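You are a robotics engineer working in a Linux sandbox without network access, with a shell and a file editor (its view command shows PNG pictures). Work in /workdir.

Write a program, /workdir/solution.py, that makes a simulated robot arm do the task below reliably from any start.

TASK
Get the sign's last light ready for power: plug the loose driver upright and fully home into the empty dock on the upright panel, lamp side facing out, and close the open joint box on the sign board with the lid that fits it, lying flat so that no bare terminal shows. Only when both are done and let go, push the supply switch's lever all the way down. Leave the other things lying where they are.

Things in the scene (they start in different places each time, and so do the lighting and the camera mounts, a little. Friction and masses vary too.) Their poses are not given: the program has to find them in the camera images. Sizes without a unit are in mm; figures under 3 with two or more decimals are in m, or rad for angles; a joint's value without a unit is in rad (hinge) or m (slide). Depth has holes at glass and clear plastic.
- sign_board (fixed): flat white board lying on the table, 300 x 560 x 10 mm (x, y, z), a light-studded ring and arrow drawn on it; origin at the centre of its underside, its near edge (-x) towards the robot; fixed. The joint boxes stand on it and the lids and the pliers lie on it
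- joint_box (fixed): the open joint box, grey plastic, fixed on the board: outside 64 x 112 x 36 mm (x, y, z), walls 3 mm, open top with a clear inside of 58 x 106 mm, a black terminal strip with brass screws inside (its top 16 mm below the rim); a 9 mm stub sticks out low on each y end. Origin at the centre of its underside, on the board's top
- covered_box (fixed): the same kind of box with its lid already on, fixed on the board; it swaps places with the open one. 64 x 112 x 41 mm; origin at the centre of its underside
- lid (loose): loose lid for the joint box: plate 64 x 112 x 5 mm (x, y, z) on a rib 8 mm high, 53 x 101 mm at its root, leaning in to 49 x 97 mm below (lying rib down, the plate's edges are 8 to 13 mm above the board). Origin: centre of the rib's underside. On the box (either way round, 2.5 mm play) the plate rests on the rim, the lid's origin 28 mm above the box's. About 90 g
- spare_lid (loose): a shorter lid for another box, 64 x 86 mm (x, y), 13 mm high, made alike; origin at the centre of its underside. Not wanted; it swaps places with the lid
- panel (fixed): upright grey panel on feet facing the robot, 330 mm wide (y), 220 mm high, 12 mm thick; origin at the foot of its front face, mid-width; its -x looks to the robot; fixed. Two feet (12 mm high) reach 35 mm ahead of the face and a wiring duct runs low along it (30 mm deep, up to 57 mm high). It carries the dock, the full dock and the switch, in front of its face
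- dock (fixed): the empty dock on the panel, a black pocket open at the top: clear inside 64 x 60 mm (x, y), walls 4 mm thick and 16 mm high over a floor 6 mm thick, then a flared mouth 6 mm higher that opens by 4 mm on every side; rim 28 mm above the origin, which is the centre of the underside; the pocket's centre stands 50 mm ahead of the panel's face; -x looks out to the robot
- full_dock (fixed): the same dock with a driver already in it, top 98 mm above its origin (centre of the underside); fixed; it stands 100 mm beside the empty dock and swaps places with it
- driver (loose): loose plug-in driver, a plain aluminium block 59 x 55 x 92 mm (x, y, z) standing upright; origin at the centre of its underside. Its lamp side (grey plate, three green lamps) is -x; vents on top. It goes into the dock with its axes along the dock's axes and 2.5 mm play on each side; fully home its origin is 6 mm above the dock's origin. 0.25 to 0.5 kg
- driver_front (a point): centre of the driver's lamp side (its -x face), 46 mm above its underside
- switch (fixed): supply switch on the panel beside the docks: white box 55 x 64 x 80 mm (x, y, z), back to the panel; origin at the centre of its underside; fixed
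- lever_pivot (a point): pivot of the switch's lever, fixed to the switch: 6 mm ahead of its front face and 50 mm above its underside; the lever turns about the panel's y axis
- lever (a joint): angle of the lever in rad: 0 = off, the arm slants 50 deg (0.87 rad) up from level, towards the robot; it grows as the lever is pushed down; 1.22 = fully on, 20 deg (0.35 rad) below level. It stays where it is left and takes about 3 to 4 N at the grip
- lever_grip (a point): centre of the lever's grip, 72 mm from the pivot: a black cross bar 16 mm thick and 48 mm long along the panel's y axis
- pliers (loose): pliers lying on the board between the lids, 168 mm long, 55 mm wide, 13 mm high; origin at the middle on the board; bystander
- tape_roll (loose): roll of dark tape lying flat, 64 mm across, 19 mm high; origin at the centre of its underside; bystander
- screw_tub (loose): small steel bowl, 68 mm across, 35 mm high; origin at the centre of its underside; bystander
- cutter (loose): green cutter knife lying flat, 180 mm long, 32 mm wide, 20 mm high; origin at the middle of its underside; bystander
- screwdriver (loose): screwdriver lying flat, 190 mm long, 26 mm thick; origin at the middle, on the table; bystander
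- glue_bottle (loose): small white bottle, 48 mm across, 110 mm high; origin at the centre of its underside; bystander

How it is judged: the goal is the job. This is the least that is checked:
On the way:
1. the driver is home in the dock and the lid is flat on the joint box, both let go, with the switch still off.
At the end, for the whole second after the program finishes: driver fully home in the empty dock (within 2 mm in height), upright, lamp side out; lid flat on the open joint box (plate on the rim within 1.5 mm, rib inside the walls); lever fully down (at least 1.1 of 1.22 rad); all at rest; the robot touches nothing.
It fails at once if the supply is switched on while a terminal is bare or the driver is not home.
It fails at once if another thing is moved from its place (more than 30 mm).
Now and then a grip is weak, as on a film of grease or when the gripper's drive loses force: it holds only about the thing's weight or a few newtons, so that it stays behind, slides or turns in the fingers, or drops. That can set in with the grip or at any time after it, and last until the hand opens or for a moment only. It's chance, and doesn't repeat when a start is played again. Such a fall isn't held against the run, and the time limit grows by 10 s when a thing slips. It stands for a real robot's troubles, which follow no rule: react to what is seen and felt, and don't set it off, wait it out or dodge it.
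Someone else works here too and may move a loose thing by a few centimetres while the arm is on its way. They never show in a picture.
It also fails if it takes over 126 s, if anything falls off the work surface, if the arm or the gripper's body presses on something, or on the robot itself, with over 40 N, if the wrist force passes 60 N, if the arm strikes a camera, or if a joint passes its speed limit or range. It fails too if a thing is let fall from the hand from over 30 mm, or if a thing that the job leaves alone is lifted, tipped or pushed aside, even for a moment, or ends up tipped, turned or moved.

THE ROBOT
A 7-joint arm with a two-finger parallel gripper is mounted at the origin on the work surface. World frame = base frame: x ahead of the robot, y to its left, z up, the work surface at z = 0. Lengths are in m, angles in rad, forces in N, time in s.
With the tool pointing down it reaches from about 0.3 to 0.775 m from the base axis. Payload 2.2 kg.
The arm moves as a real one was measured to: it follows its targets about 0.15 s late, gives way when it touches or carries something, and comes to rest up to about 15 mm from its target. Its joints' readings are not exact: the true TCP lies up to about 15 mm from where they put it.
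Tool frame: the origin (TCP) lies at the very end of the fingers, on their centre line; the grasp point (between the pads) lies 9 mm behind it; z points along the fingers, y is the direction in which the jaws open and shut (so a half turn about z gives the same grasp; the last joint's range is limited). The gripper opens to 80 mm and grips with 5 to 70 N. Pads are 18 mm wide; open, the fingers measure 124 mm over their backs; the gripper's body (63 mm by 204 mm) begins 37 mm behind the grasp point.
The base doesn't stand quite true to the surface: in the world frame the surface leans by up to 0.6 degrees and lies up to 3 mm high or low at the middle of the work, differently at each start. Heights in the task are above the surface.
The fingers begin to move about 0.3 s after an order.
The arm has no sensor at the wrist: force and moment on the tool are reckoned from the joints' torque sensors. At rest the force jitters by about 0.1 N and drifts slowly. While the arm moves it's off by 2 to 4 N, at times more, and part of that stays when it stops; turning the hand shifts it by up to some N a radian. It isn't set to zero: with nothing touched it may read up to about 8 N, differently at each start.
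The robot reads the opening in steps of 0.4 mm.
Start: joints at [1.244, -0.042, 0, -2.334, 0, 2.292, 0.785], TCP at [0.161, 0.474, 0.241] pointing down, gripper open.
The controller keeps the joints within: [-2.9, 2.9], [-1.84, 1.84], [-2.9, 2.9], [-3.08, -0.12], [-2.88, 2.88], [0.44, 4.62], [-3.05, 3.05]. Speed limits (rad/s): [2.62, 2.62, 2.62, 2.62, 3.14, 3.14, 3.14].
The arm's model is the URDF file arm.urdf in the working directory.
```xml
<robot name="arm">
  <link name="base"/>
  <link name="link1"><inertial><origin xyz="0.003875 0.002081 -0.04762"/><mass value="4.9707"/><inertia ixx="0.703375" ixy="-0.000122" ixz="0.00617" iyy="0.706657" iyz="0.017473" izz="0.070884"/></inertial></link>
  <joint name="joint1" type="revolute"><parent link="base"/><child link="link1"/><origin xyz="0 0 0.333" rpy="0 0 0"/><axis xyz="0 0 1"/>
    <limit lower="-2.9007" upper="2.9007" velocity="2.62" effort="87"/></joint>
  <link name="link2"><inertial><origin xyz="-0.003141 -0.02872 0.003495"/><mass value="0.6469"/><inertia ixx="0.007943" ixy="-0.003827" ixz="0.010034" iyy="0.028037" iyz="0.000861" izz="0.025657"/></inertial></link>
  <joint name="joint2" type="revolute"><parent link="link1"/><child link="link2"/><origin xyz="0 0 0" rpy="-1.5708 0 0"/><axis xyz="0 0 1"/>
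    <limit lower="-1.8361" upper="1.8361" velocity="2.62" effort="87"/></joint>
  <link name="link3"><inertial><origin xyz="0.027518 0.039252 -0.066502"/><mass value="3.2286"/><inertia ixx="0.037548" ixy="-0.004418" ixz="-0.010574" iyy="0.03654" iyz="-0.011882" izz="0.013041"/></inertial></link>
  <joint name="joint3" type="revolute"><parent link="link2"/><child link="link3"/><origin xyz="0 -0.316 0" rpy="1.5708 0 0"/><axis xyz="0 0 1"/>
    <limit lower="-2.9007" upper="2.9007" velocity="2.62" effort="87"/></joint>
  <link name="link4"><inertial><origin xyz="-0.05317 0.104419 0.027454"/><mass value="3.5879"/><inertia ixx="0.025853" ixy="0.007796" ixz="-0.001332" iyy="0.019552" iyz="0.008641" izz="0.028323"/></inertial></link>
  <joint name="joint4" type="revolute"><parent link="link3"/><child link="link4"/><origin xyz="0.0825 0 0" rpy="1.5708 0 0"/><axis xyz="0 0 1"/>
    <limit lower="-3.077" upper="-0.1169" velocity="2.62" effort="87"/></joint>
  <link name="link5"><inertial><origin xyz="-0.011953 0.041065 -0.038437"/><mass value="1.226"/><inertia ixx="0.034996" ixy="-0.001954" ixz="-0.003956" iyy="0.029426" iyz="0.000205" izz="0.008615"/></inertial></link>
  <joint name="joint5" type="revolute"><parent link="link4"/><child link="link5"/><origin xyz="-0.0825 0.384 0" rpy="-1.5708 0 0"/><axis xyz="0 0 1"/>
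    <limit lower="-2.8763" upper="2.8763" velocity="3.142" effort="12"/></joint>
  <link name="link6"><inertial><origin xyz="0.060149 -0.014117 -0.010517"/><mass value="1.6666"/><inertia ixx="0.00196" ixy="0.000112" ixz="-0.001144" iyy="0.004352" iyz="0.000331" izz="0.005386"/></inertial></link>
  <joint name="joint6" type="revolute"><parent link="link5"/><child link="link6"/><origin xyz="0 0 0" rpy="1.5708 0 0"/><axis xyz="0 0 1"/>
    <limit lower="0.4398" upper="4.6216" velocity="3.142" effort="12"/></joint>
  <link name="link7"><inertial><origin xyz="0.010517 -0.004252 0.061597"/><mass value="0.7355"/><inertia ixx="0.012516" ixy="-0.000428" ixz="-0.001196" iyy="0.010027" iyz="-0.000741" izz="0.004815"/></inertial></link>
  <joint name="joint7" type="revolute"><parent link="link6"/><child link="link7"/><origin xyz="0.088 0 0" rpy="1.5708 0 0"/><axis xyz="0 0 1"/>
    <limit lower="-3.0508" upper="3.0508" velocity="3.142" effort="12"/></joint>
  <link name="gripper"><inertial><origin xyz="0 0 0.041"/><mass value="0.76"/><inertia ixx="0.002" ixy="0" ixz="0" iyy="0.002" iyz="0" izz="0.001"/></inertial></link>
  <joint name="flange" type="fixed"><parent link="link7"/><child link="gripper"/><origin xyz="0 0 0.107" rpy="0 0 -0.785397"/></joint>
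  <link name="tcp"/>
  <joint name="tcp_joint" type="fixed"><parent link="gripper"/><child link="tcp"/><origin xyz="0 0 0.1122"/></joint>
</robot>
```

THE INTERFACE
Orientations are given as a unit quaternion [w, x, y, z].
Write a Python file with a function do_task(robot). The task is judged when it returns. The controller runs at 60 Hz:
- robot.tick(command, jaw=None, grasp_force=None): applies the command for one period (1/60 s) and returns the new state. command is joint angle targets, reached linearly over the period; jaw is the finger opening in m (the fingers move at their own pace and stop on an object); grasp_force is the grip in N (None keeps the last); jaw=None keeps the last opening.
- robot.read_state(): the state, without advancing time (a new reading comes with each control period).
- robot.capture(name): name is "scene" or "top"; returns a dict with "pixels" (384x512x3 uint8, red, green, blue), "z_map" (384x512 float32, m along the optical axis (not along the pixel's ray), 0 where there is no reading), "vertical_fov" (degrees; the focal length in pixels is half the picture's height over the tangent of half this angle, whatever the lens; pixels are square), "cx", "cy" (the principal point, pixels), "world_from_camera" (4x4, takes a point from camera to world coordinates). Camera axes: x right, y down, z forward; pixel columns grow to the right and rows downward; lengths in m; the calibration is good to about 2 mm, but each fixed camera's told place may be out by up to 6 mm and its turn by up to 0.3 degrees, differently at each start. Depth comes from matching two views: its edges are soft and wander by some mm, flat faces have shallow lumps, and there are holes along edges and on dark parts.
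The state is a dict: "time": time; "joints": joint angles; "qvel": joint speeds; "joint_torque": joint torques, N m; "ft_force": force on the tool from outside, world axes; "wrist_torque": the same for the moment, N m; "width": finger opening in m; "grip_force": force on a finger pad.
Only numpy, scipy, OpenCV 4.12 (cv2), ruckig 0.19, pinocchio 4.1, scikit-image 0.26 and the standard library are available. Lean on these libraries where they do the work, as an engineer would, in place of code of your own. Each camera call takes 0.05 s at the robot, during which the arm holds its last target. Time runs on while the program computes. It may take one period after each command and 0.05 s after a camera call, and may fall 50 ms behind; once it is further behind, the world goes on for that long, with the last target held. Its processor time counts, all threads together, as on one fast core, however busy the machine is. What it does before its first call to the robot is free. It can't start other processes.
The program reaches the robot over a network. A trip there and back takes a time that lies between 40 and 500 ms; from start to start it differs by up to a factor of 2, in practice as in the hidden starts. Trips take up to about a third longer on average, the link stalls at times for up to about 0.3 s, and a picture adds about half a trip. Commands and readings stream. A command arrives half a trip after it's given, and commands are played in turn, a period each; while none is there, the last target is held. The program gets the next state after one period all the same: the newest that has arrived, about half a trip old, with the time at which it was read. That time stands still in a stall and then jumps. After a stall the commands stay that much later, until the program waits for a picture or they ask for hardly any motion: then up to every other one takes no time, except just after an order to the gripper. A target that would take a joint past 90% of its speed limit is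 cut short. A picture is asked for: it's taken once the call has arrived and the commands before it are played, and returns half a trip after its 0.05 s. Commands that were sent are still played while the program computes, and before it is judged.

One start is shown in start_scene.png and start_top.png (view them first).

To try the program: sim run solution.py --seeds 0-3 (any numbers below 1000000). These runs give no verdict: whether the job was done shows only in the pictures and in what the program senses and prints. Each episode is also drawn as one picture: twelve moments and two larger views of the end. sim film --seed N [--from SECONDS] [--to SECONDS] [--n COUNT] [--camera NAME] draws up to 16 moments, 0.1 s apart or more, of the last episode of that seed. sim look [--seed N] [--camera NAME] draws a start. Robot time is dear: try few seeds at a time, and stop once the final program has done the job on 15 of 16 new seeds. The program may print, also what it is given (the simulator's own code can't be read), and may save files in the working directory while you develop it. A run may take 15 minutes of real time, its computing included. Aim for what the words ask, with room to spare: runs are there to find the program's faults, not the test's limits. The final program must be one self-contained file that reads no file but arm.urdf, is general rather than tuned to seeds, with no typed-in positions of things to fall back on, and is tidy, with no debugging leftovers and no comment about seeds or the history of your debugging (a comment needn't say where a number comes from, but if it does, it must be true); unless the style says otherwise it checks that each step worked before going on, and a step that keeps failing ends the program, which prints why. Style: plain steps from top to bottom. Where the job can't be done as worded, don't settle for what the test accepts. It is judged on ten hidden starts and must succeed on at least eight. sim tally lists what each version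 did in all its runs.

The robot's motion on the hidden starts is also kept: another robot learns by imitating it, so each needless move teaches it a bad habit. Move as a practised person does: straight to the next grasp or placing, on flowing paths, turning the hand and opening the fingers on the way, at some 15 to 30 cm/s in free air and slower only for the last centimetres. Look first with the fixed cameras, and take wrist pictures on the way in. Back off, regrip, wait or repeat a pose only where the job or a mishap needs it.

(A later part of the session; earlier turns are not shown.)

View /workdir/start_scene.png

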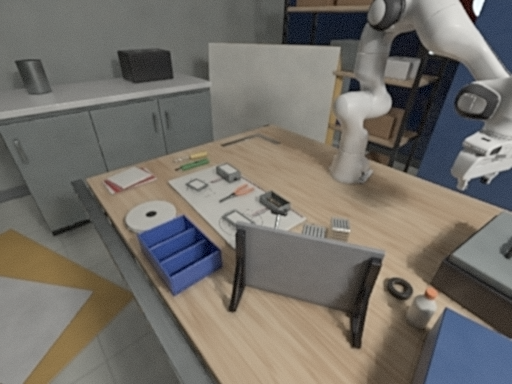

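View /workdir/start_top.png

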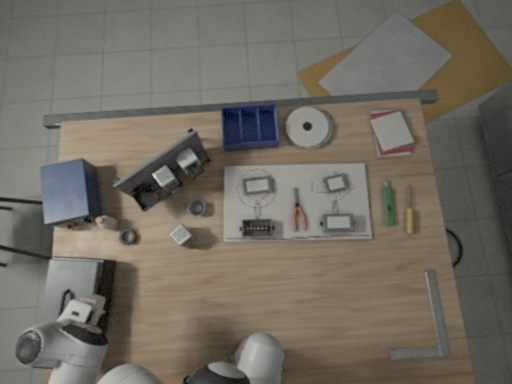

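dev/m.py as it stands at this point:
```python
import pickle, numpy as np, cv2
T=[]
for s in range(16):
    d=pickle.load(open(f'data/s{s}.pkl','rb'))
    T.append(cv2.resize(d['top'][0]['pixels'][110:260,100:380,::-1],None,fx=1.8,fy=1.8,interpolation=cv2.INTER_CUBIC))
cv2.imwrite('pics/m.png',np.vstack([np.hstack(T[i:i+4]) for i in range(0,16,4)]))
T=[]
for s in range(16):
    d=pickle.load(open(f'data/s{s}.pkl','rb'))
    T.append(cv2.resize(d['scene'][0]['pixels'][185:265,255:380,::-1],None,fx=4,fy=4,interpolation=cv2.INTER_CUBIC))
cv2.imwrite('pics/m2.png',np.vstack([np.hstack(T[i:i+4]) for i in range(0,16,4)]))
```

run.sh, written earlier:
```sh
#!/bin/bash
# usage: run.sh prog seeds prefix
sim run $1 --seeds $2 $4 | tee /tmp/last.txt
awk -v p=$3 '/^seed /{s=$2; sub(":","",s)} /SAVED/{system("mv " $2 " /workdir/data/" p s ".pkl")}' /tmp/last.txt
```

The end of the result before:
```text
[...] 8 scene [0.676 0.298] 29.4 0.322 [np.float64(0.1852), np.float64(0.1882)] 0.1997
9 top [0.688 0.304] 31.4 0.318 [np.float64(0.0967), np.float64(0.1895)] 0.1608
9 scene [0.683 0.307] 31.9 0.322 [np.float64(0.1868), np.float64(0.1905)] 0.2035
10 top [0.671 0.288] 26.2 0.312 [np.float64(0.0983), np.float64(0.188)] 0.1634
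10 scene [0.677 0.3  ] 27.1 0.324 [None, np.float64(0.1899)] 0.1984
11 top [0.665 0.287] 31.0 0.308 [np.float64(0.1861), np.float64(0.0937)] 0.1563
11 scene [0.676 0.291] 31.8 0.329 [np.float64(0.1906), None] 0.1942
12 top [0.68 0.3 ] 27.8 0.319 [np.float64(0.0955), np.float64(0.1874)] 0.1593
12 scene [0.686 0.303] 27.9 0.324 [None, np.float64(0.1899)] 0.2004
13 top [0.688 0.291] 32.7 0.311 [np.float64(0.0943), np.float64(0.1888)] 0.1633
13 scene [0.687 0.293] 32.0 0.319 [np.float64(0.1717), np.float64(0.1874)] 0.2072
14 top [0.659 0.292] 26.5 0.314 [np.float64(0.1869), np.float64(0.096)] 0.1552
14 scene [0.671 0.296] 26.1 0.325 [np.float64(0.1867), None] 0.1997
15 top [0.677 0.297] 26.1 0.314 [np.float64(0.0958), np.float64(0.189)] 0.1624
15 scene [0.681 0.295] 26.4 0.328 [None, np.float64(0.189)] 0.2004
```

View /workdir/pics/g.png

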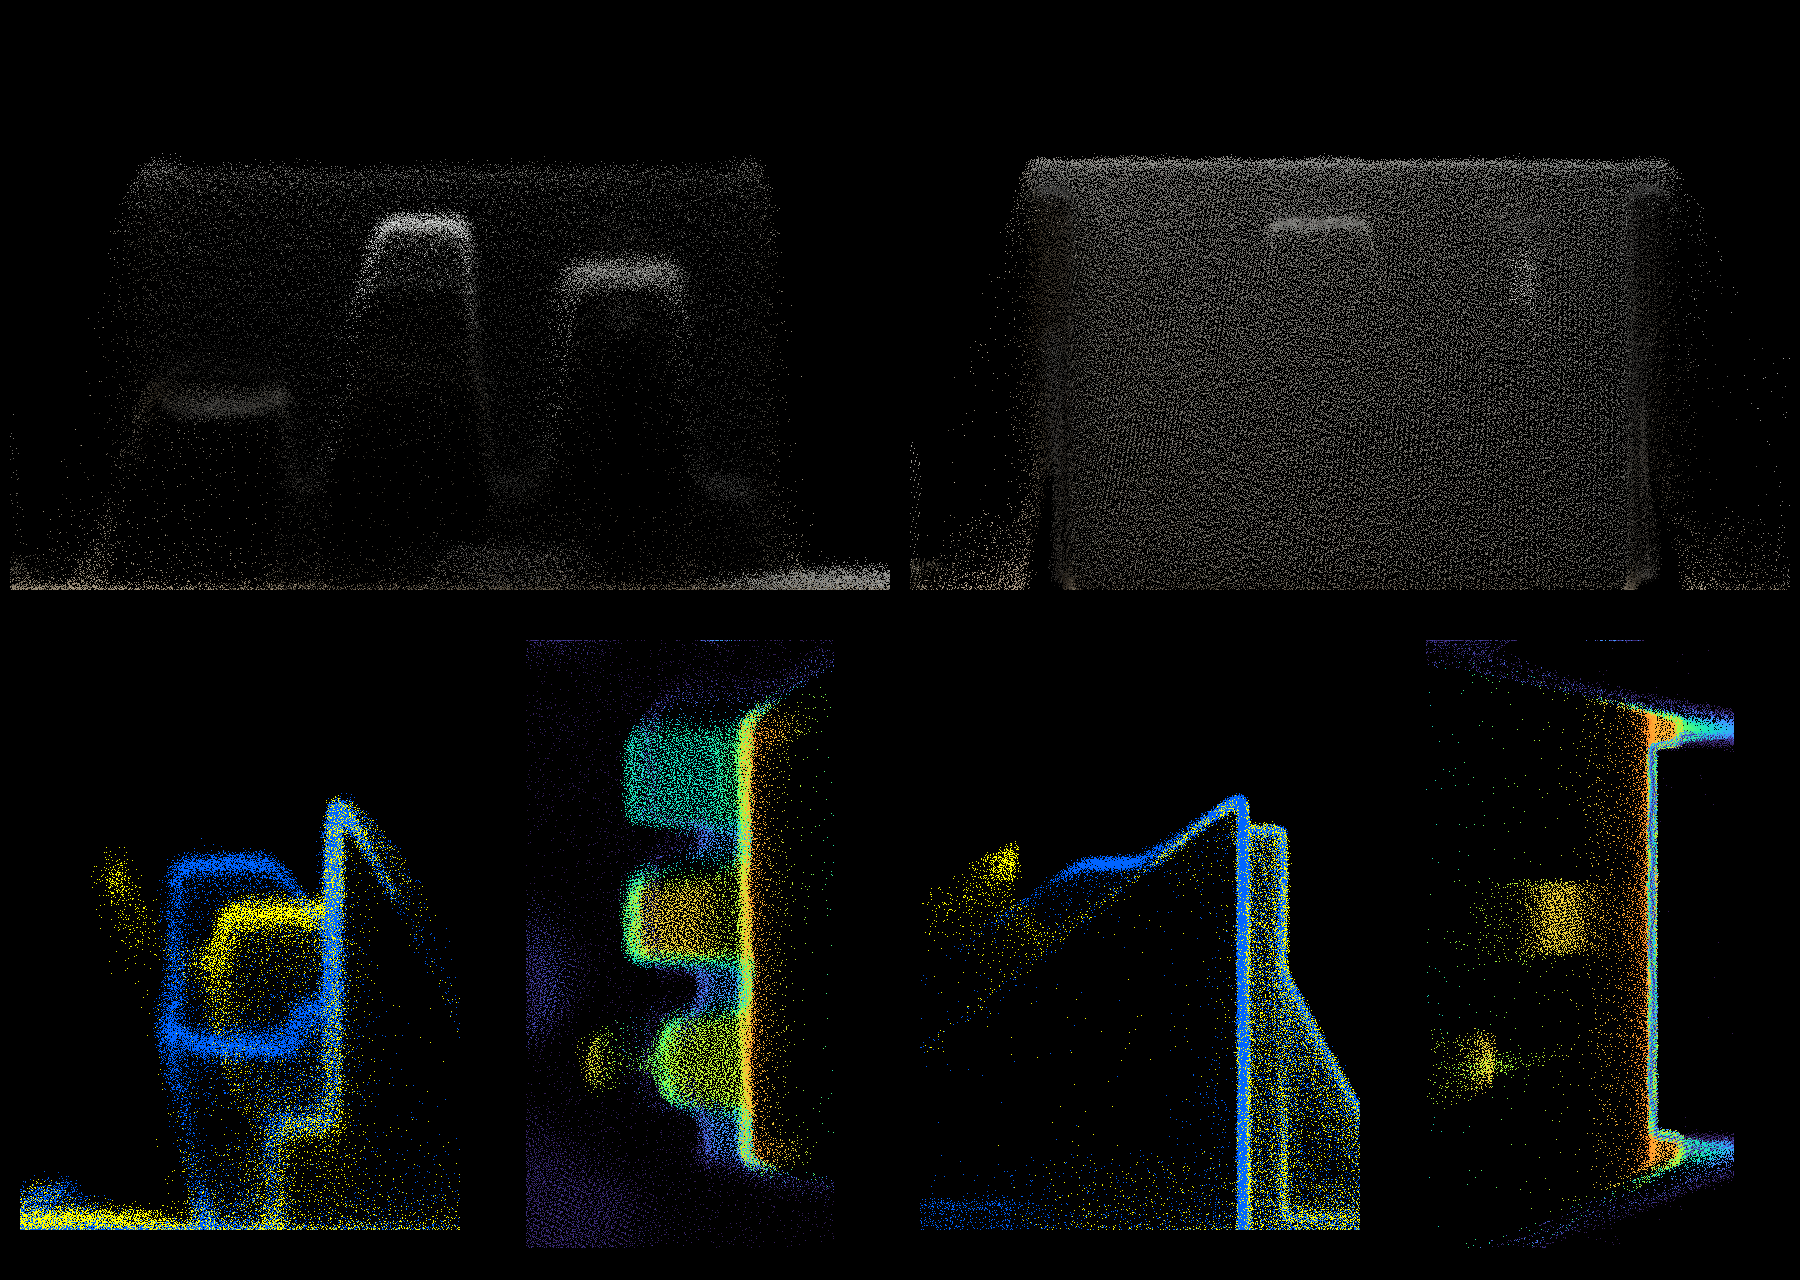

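```bash
cd /workdir; cat > dev/ex1.py <<'E'
import pickle, time, numpy as np, pinocchio as pin
M=pin.buildModelFromUrdf('arm.urdf');D=M.createData();F=M.getFrameId('tcp')
def fk(q):
    pin.framesForwardKinematics(M,D,q);return D.oMf[F].copy()
def down(yaw):
    c,s=np.cos(yaw),np.sin(yaw);return np.array([[c,s,0],[s,-c,0],[0,0,-1.]])
def ik(p,R,q):
    q=q.copy()
    for i in range(4):
        T=fk(q);e=np.r_[p-T.translation,pin.log3(R@T.rotation.T)]
        J=pin.computeFrameJacobian(M,D,q,F,pin.LOCAL_WORLD_ALIGNED)
        q+=np.linalg.solve(np.vstack([J,np.eye(7)[2]]),np.r_[e,-q[2]])
    return q
def do_task(robot):
    s=robot.read_state();q=s['joints'].copy();log=[];shots=[]
    T=fk(q);p=T.translation.copy();yaw=np.arctan2(T.rotation[1,0],T.rotation[0,0])
    def tick(**k):
        s=robot.tick(q,**k);log.append((q.copy(),s));return s
    def move(p1,y1,dur,jaw=None):
        nonlocal q,p,yaw
        p1=np.array(p1);n=int(dur*60)
        for i in range(1,n+1):
            u=i/n;u=u**3*(10-15*u+6*u*u)
            q=ik(p+(p1-p)*u,down(yaw+(y1-yaw)*u),q);tick(jaw=jaw)
        p,yaw=p1,y1
    def shot():
        for i in range(30):tick()
        a=robot.capture('scene');b=robot.capture('top');s=tick()
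        shots.append(dict(scene=a,top=b,s=s,q=q.copy(),i=len(log)))
        print(round(s['time'],2),p,np.round((fk(s['joints']).translation-p)*1000,1),np.round(np.degrees(pin.log3(fk(s['joints']).rotation@down(yaw).T)),2),s['ft_force'].round(1))
    shot()
    move([.42,.27,.14],.5,2.);shot()
    move([.60,.36,.27],.5,1.8,.055);shot()
    move([.57,.16,.26],.5,1.5,0.);shot()
    move([.58,-.04,.07],1.57,2.,.08);shot()
    move([.58,-.33,.07],1.57,2.);shot()
    move([.43,-.33,.09],1.57,1.5,.064);shot()
    move([.43,-.04,.09],1.57,2.);shot()
    move([.43,-.04,.09],-1.57+.3,2.5);shot()
    move([.43,-.04,.09],0,1.5);shot()
    move([.43,-.04,.11],0,2);move([.45,-.04,.11],0,2);move([.45,-.02,.11],0,2);shot()
    name='/workdir/data/g_%d.pkl'%time.time_ns()
    pickle.dump(dict(log=log,shots=shots),open(name,'wb')); print('SAVED',name)
E
dev/run.sh dev/ex1.py 0-1 e
cat > dev/m.py <<'E'
import pickle, numpy as np, cv2,sys
sys.path.insert(0,'dev'); from ex1 import fk
d=pickle.load(open(f'data/e0.pkl','rb'));T=[]
for sh in d['shots'][:10]:
  for n in ('scene','top'):
    c=sh[n];W=c['world_from_camera'];p=(fk(sh['s']['joints']).translation+[0,0,.05]-W[:3,3])@W[:3,:3]
    f=192/np.tan(np.radians(c['vertical_fov'])/2);u,v=p[:2]/p[2]*f+[c['cx'],c['cy']]
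    T.append(cv2.resize(cv2.getRectSubPix(c['pixels'][...,::-1].copy(),(125,100),(int(u),int(v))),None,fx=4,fy=4,interpolation=cv2.INTER_CUBIC))
cv2.imwrite('pics/m.png',np.vstack([np.hstack(T[i:i+4]) for i in range(0,20,4)]))
E
python dev/m.py
```

View /workdir/pics/m.png

```text
seed 0: ran (42.38 s)
  peaks (forces smoothed over 0.04 s; joint_speed as a share of its limit): {'wrist_N': 1.02, 'joint_speed': 0.66}
  printed:
    1.47 [0.16043709 0.47336913 0.24009598] [-0.  -0.1 -0.6] [-0.18  0.06 -0.  ] [ 2.2  2.8 -4.7]
    5.06 [0.42 0.27 0.14] [-4.1 -3.2 -0.7] [-0.49  0.55  1.33] [ 3.5  1.9 -5.8]
    8.56 [0.6  0.36 0.27] [-0.8  0.1 -2.7] [ 0.27 -1.25 -0.36] [ 4.6  2.1 -5.5]
    11.68 [0.57 0.16 0.26] [ 1.4  0.9 -3.3] [-0.5   1.17 -0.89] [ 4.6  1.4 -4.9]
    15.32 [ 0.58 -0.04  0.07] [-5.6  0.3 -0.3] [-0.27  0.87 -0.85] [-0.2  3.9 -4.5]
    18.98 [ 0.58 -0.33  0.07] [-1.8  0.7 -1.5] [-0.89 -0.76 -0.84] [-0.5  2.4 -6.4]
    22.15 [ 0.43 -0.33  0.09] [ 0.3 -0.7 -4.7] [ 0.63  1.23 -0.88] [ 0.8  3.6 -5. ]
    25.75 [ 0.43 -0.04  0.09] [ 0.6 -0.8 -5. ] [0.27 1.34 1.29] [ 0.2  2.6 -4.4]
    29.92 [ 0.43 -0.04  0.09] [ 0.5 -0.6 -5.1] [0.25 1.27 1.25] [ 3.5 -3.8 -5.2]
    33.11 [ 0.43 -0.04  0.09] [ 0.8 -0.  -4.8] [ 0.22  1.24 -0.97] [ 5.3 -0.4 -4.6]
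    40.74 [ 0.45 -0.02  0.11] [-0.3 -1.3 -0.8] [ 0.01 -1.27  1.26] [ 5.8 -0.  -4.9]
    SAVED /workdir/data/g_1799216304291320721.pkl
seed 1: ran (37.75 s, 0.1 s of it while the program computed)
  peaks (forces smoothed over 0.04 s; joint_speed as a share of its limit): {'wrist_N': 0.98, 'joint_speed': 0.67}
  printed:
    1.16 [0.16043757 0.47337187 0.24007994] [-0.  -0.1 -0.6] [-0.18  0.06 -0.  ] [-0.1 -3.5 -1.1]
    4.42 [0.42 0.27 0.14] [-4.1 -3.2 -0.7] [-0.49  0.55  1.33] [-1.6 -3.  -1.2]
    7.47 [0.6  0.36 0.27] [-0.7  0.  -2.7] [ 0.27 -1.25 -0.36] [-2.2 -3.  -1.3]
    10.18 [0.57 0.16 0.26] [ 1.4  0.9 -3.3] [-0.5   1.17 -0.87] [-1.3 -3.7 -0.9]
    13.39 [ 0.58 -0.04  0.07] [-5.6  0.3 -0.3] [-0.27  0.87 -0.85] [ 0.6 -2.5 -0.1]
    16.63 [ 0.58 -0.33  0.07] [-1.8  0.7 -1.5] [-0.89 -0.76 -0.83] [ 0.4 -3.  -2.3]
    19.35 [ 0.43 -0.33  0.09] [ 0.3 -0.7 -4.7] [ 0.63  1.23 -0.88] [ 1.  -3.6 -1. ]
    22.57 [ 0.43 -0.04  0.09] [ 0.5 -0.8 -4.9] [0.27 1.34 1.27] [ 1.5 -2.3 -1.1]
    26.3 [ 0.43 -0.04  0.09] [ 0.5 -0.7 -5. ] [0.25 1.27 1.25] [-2.9  0.5 -0.7]
    29.02 [ 0.43 -0.04  0.09] [ 0.7 -0.  -4.8] [ 0.22  1.23 -0.97] [-1.5 -2.9 -1.5]
    36.25 [ 0.45 -0.02  0.11] [-0.3 -1.3 -0.8] [ 0.01 -1.27  1.26] [-3.2 -3.7 -0.6]
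    SAVED /workdir/data/g_1799216296539471751.pkl
seed 0 drawn, picture: /workdir/pics/film_18_0.png
seed 1 drawn, picture: /workdir/pics/film_18_1.png
2 run
```

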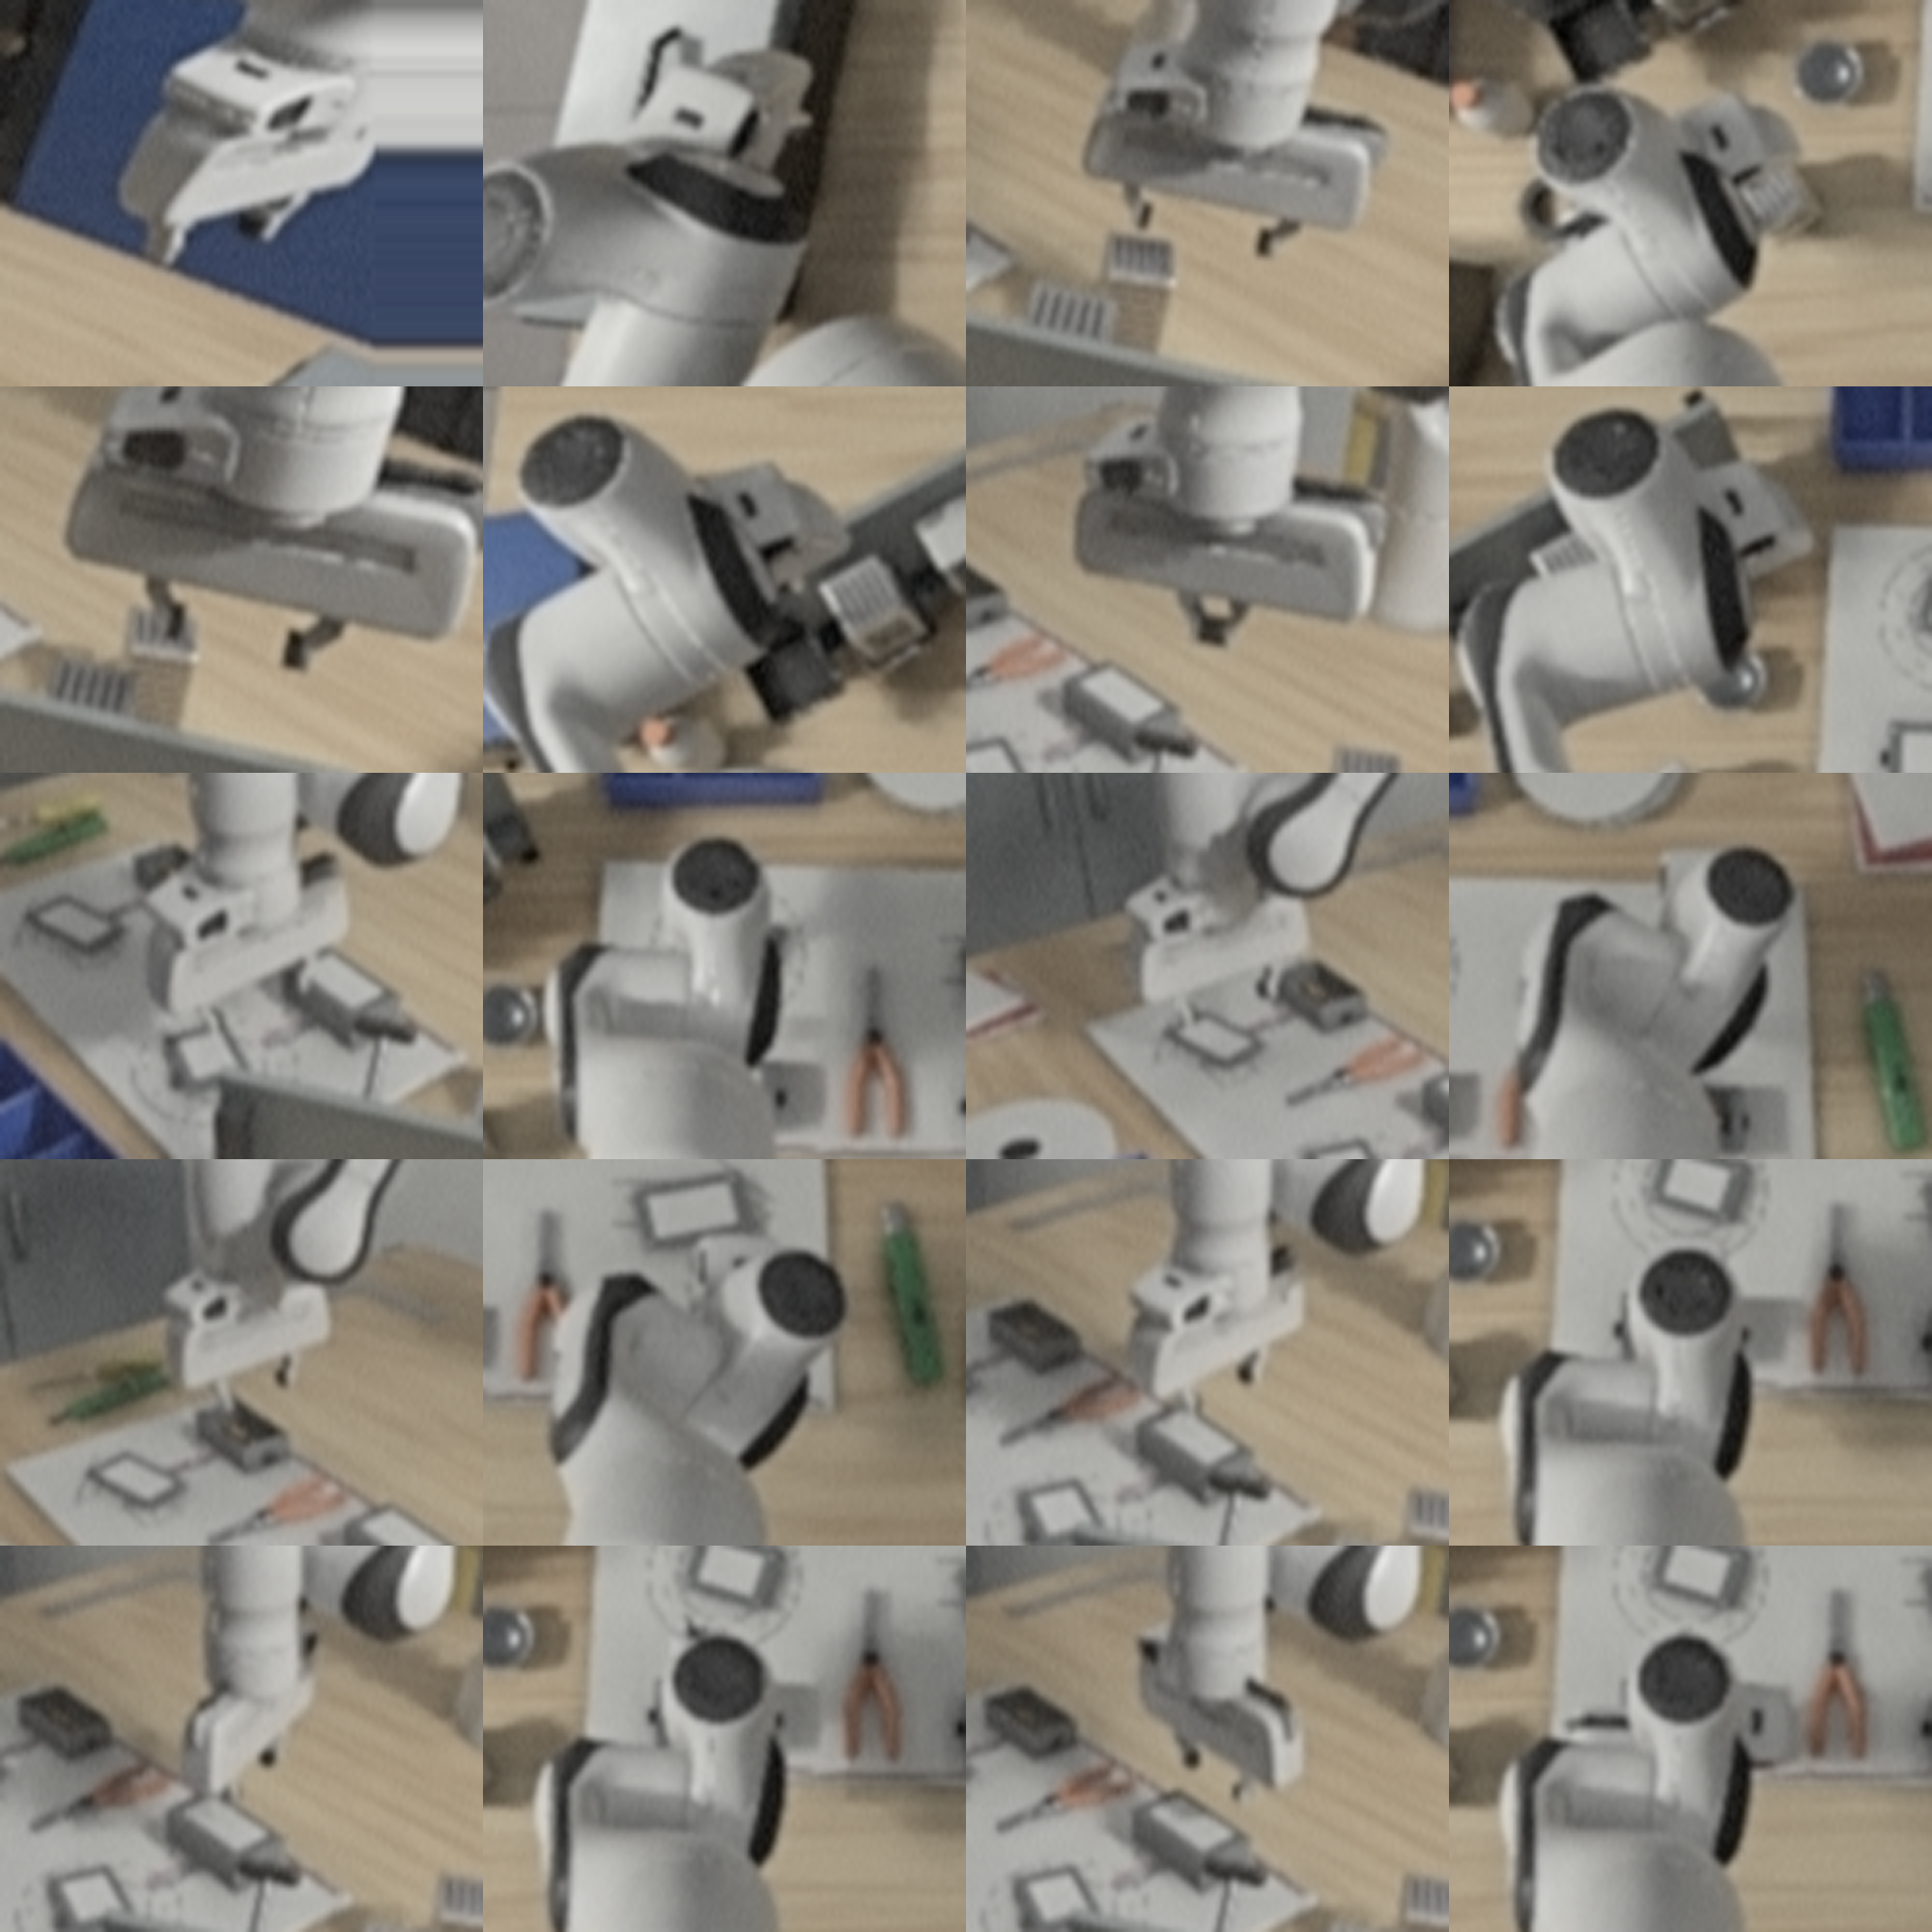

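```bash
cd /workdir; cat > dev/plot.py <<'E'
import numpy as np, cv2
COL=[(200,0,0),(0,150,0),(0,0,220),(0,160,200),(200,0,200),(120,120,0),(0,0,0)]
def plot(panels,name,W=1800,H=220):
    out=[]
    for title,series in panels:
        im=np.full((H,W,3),255,np.uint8)
        t0=min(np.min(t) for t,_ in series);t1=max(np.max(t) for t,_ in series)
        lo=min(np.min(y) for _,y in series);hi=max(np.max(y) for _,y in series)+1e-9
        X=lambda t:50+(np.asarray(t)-t0)/(t1-t0)*(W-60);Y=lambda y:H-18-(np.asarray(y)-lo)/(hi-lo)*(H-34)
        st=10**np.floor(np.log10((hi-lo)/2)); st*= 2 if (hi-lo)/st>10 else 1
        for y in np.arange(np.ceil(lo/st)*st,hi,st):
            cv2.line(im,(50,int(Y(y))),(W,int(Y(y))),(225,)*3);cv2.putText(im,'%.3g'%round(y,8),(0,int(Y(y))+4),0,.4,(0,0,0))
        st=1 if t1-t0<45 else 2
        for t in np.arange(np.ceil(t0),t1,st):
            cv2.line(im,(int(X(t)),0),(int(X(t)),H-14),(225,)*3);cv2.putText(im,'%d'%t,(int(X(t))-5,H-3),0,.4,(0,0,0))
        for (t,y),c in zip(series,COL):cv2.polylines(im,[np.c_[X(t),Y(y)].astype(np.int32)],False,c,1,cv2.LINE_AA)
        cv2.putText(im,title,(60,12),0,.5,(0,0,0));out.append(im)
    cv2.imwrite(name,np.vstack(out))
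E
cat > dev/dyn.py <<'E'
import pickle,numpy as np,sys
sys.path.insert(0,'dev');from plot import plot;from ex1 import *
d=pickle.load(open('data/e1.pkl','rb'));L=d['log']
c=np.array([l[0] for l in L]);q=np.array([l[1]['joints'] for l in L]);t=np.array([l[1]['time'] for l in L]);v=np.array([l[1]['qvel'] for l in L]);f=np.array([l[1]['ft_force'] for l in L])
i=np.arange(len(t))/60
print(np.round(np.diff(t)*60,1)[:400])
for sh in d['shots']: print(np.round((sh['q']-sh['s']['joints'])*1000,1))
plot([('err%d'%j,[(i,(c-q)[:,j]*1000),(i,np.gradient(c[:,j])*60*300)]) for j in range(7)]+[('f',[(i,f[:,k]) for k in range(3)])],'pics/p.png')
E
python dev/dyn.py
```

View /workdir/pics/p.png

View /workdir/pics/film_18_0.png

```text
[ 0.   0.   0.   0.   0.   0.5  1.   1.5  1.   1.5  1.   1.   1.   1.
  0.5  1.   1.   1.   1.   1.   1.5  1.   0.   0.5  1.   1.5  1.   1.
  1.  46.   1.   1.   1.   1.5  1.   1.5  1.   1.   1.   1.   0.   0.5
  1.   1.   0.5  1.   1.   2.5  0.   0.   3.5  1.   0.5  1.   1.   1.5
  1.   1.   1.   1.   1.   1.   1.   1.   1.   0.5  1.   1.   1.   1.
  0.5  1.   1.   1.5  1.   1.   1.   1.   1.5  1.   1.   1.   1.   0.5
  1.   1.5  1.   1.   0.5  1.   1.   0.5  1.   1.5  1.   1.   1.   1.
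  1.5  1.   0.5  1.   1.   1.   1.   1.   1.   1.   0.5  1.   1.   1.5
  1.   1.   1.   1.   1.   1.   1.   1.   1.   1.   1.   1.5  1.   0.5
  1.   1.   1.   1.   1.   1.   1.   1.   0.   1.   1.   2.   1.   1.
  1.   1.   1.   1.   1.   1.   1.   1.   1.   1.   1.   1.5  1.   0.5
  1.   1.   1.   1.   1.   1.   1.   0.5  1.   1.   1.   1.   1.   0.5
  1.   2.5  1.   1.   1.   1.   1.   1.   0.   0.   1.   1.  47.   1.
  2.   1.   0.5  1.   1.5  1.   1.   1.   1.   1.   1.   1.   0.5  1.
  1.   0.5  1.   1.   1.5  1.   1.5  1.   1.   1.   1.   0.5  1.   1.
  0.   0.5  1.   2.5  1.   1.   1.   1.5  1.   1.   1.   1.   0.5  1.
  1.   1.   1.   1.   1.   1.   0.5  1.   1.   0.5  1.   1.   1.5  1.
  1.   1.   0.5  1.   1.   1.   1.   1.   2.   1.   1.   1.   1.   1.
  1.   1.   1.   0.5  1.   1.   1.   1.   1.5  1.   1.   1.   1.   1.
  1.   1.   1.5  1.   0.   1.   1.   2.   1.   0.   1.   1.   1.5  1.
  1.5  1.   0.5  1.   1.   1.5  1.   0.5  1.   1.   1.   1.   1.5  1.
  1.   0.5  1.   1.   0.5  1.   1.   0.   1.   1.   1.5  1.   0.5  1.
  1.   2.   1.   1.5  1.   1.   1.   1.   1.   1.   1.5 44.   1.   1.
  1.5  1.   1.   0.5  1.   1.5  1.   1.   1.   1.   0.5  0.   0.5  1.
  1.   2.5  1.   1.   1.5  1.   0.5  0.5  1.   1.   1.5  1.   1.   1.
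  0.5  1.   1.   1.5  1.   1.5  1.   0.5  0.   1.   1.   2.   1.   1.5
  1.   0.5  1.   1.5  1.   1.   0.5  1.   1.   0.   0.5  1.   1.   2.
  1.5  1.   1.5  1.   1.   0.5  1.   1.   1.   1.   0.5  1.   1.   1.5
  1.   1.   1.   1.   0.5  1.   1.   1.5]
[ 0.  -1.1  0.   0.  -0.   0.  -0. ]
[-14.9   6.6  15.1   8.1  -0.   11.2  23.3]
[-14.5  14.8  15.1  35.5   0.  -41.7  -7.6]
[-13.7 -20.   12.9 -24.1  -0.   26.2 -16.3]
[-13.1   7.1  12.    9.3  -0.   12.7 -17.2]
[-11.3   9.1  11.3  27.3  -0.  -37.3 -17. ]
[-11.5 -18.7  11.2 -22.    0.   27.  -16.4]
[ 16.9 -20.6 -14.  -19.5  -0.   22.6  25.2]
[ 15.5 -20.6 -13.  -18.4  -0.   20.4  24.5]
[ 13.6 -20.3 -12.8 -18.4  -0.   20.  -16. ]
[ 16.2   3.3 -12.7  16.4  -0.  -35.3  25.5]
```

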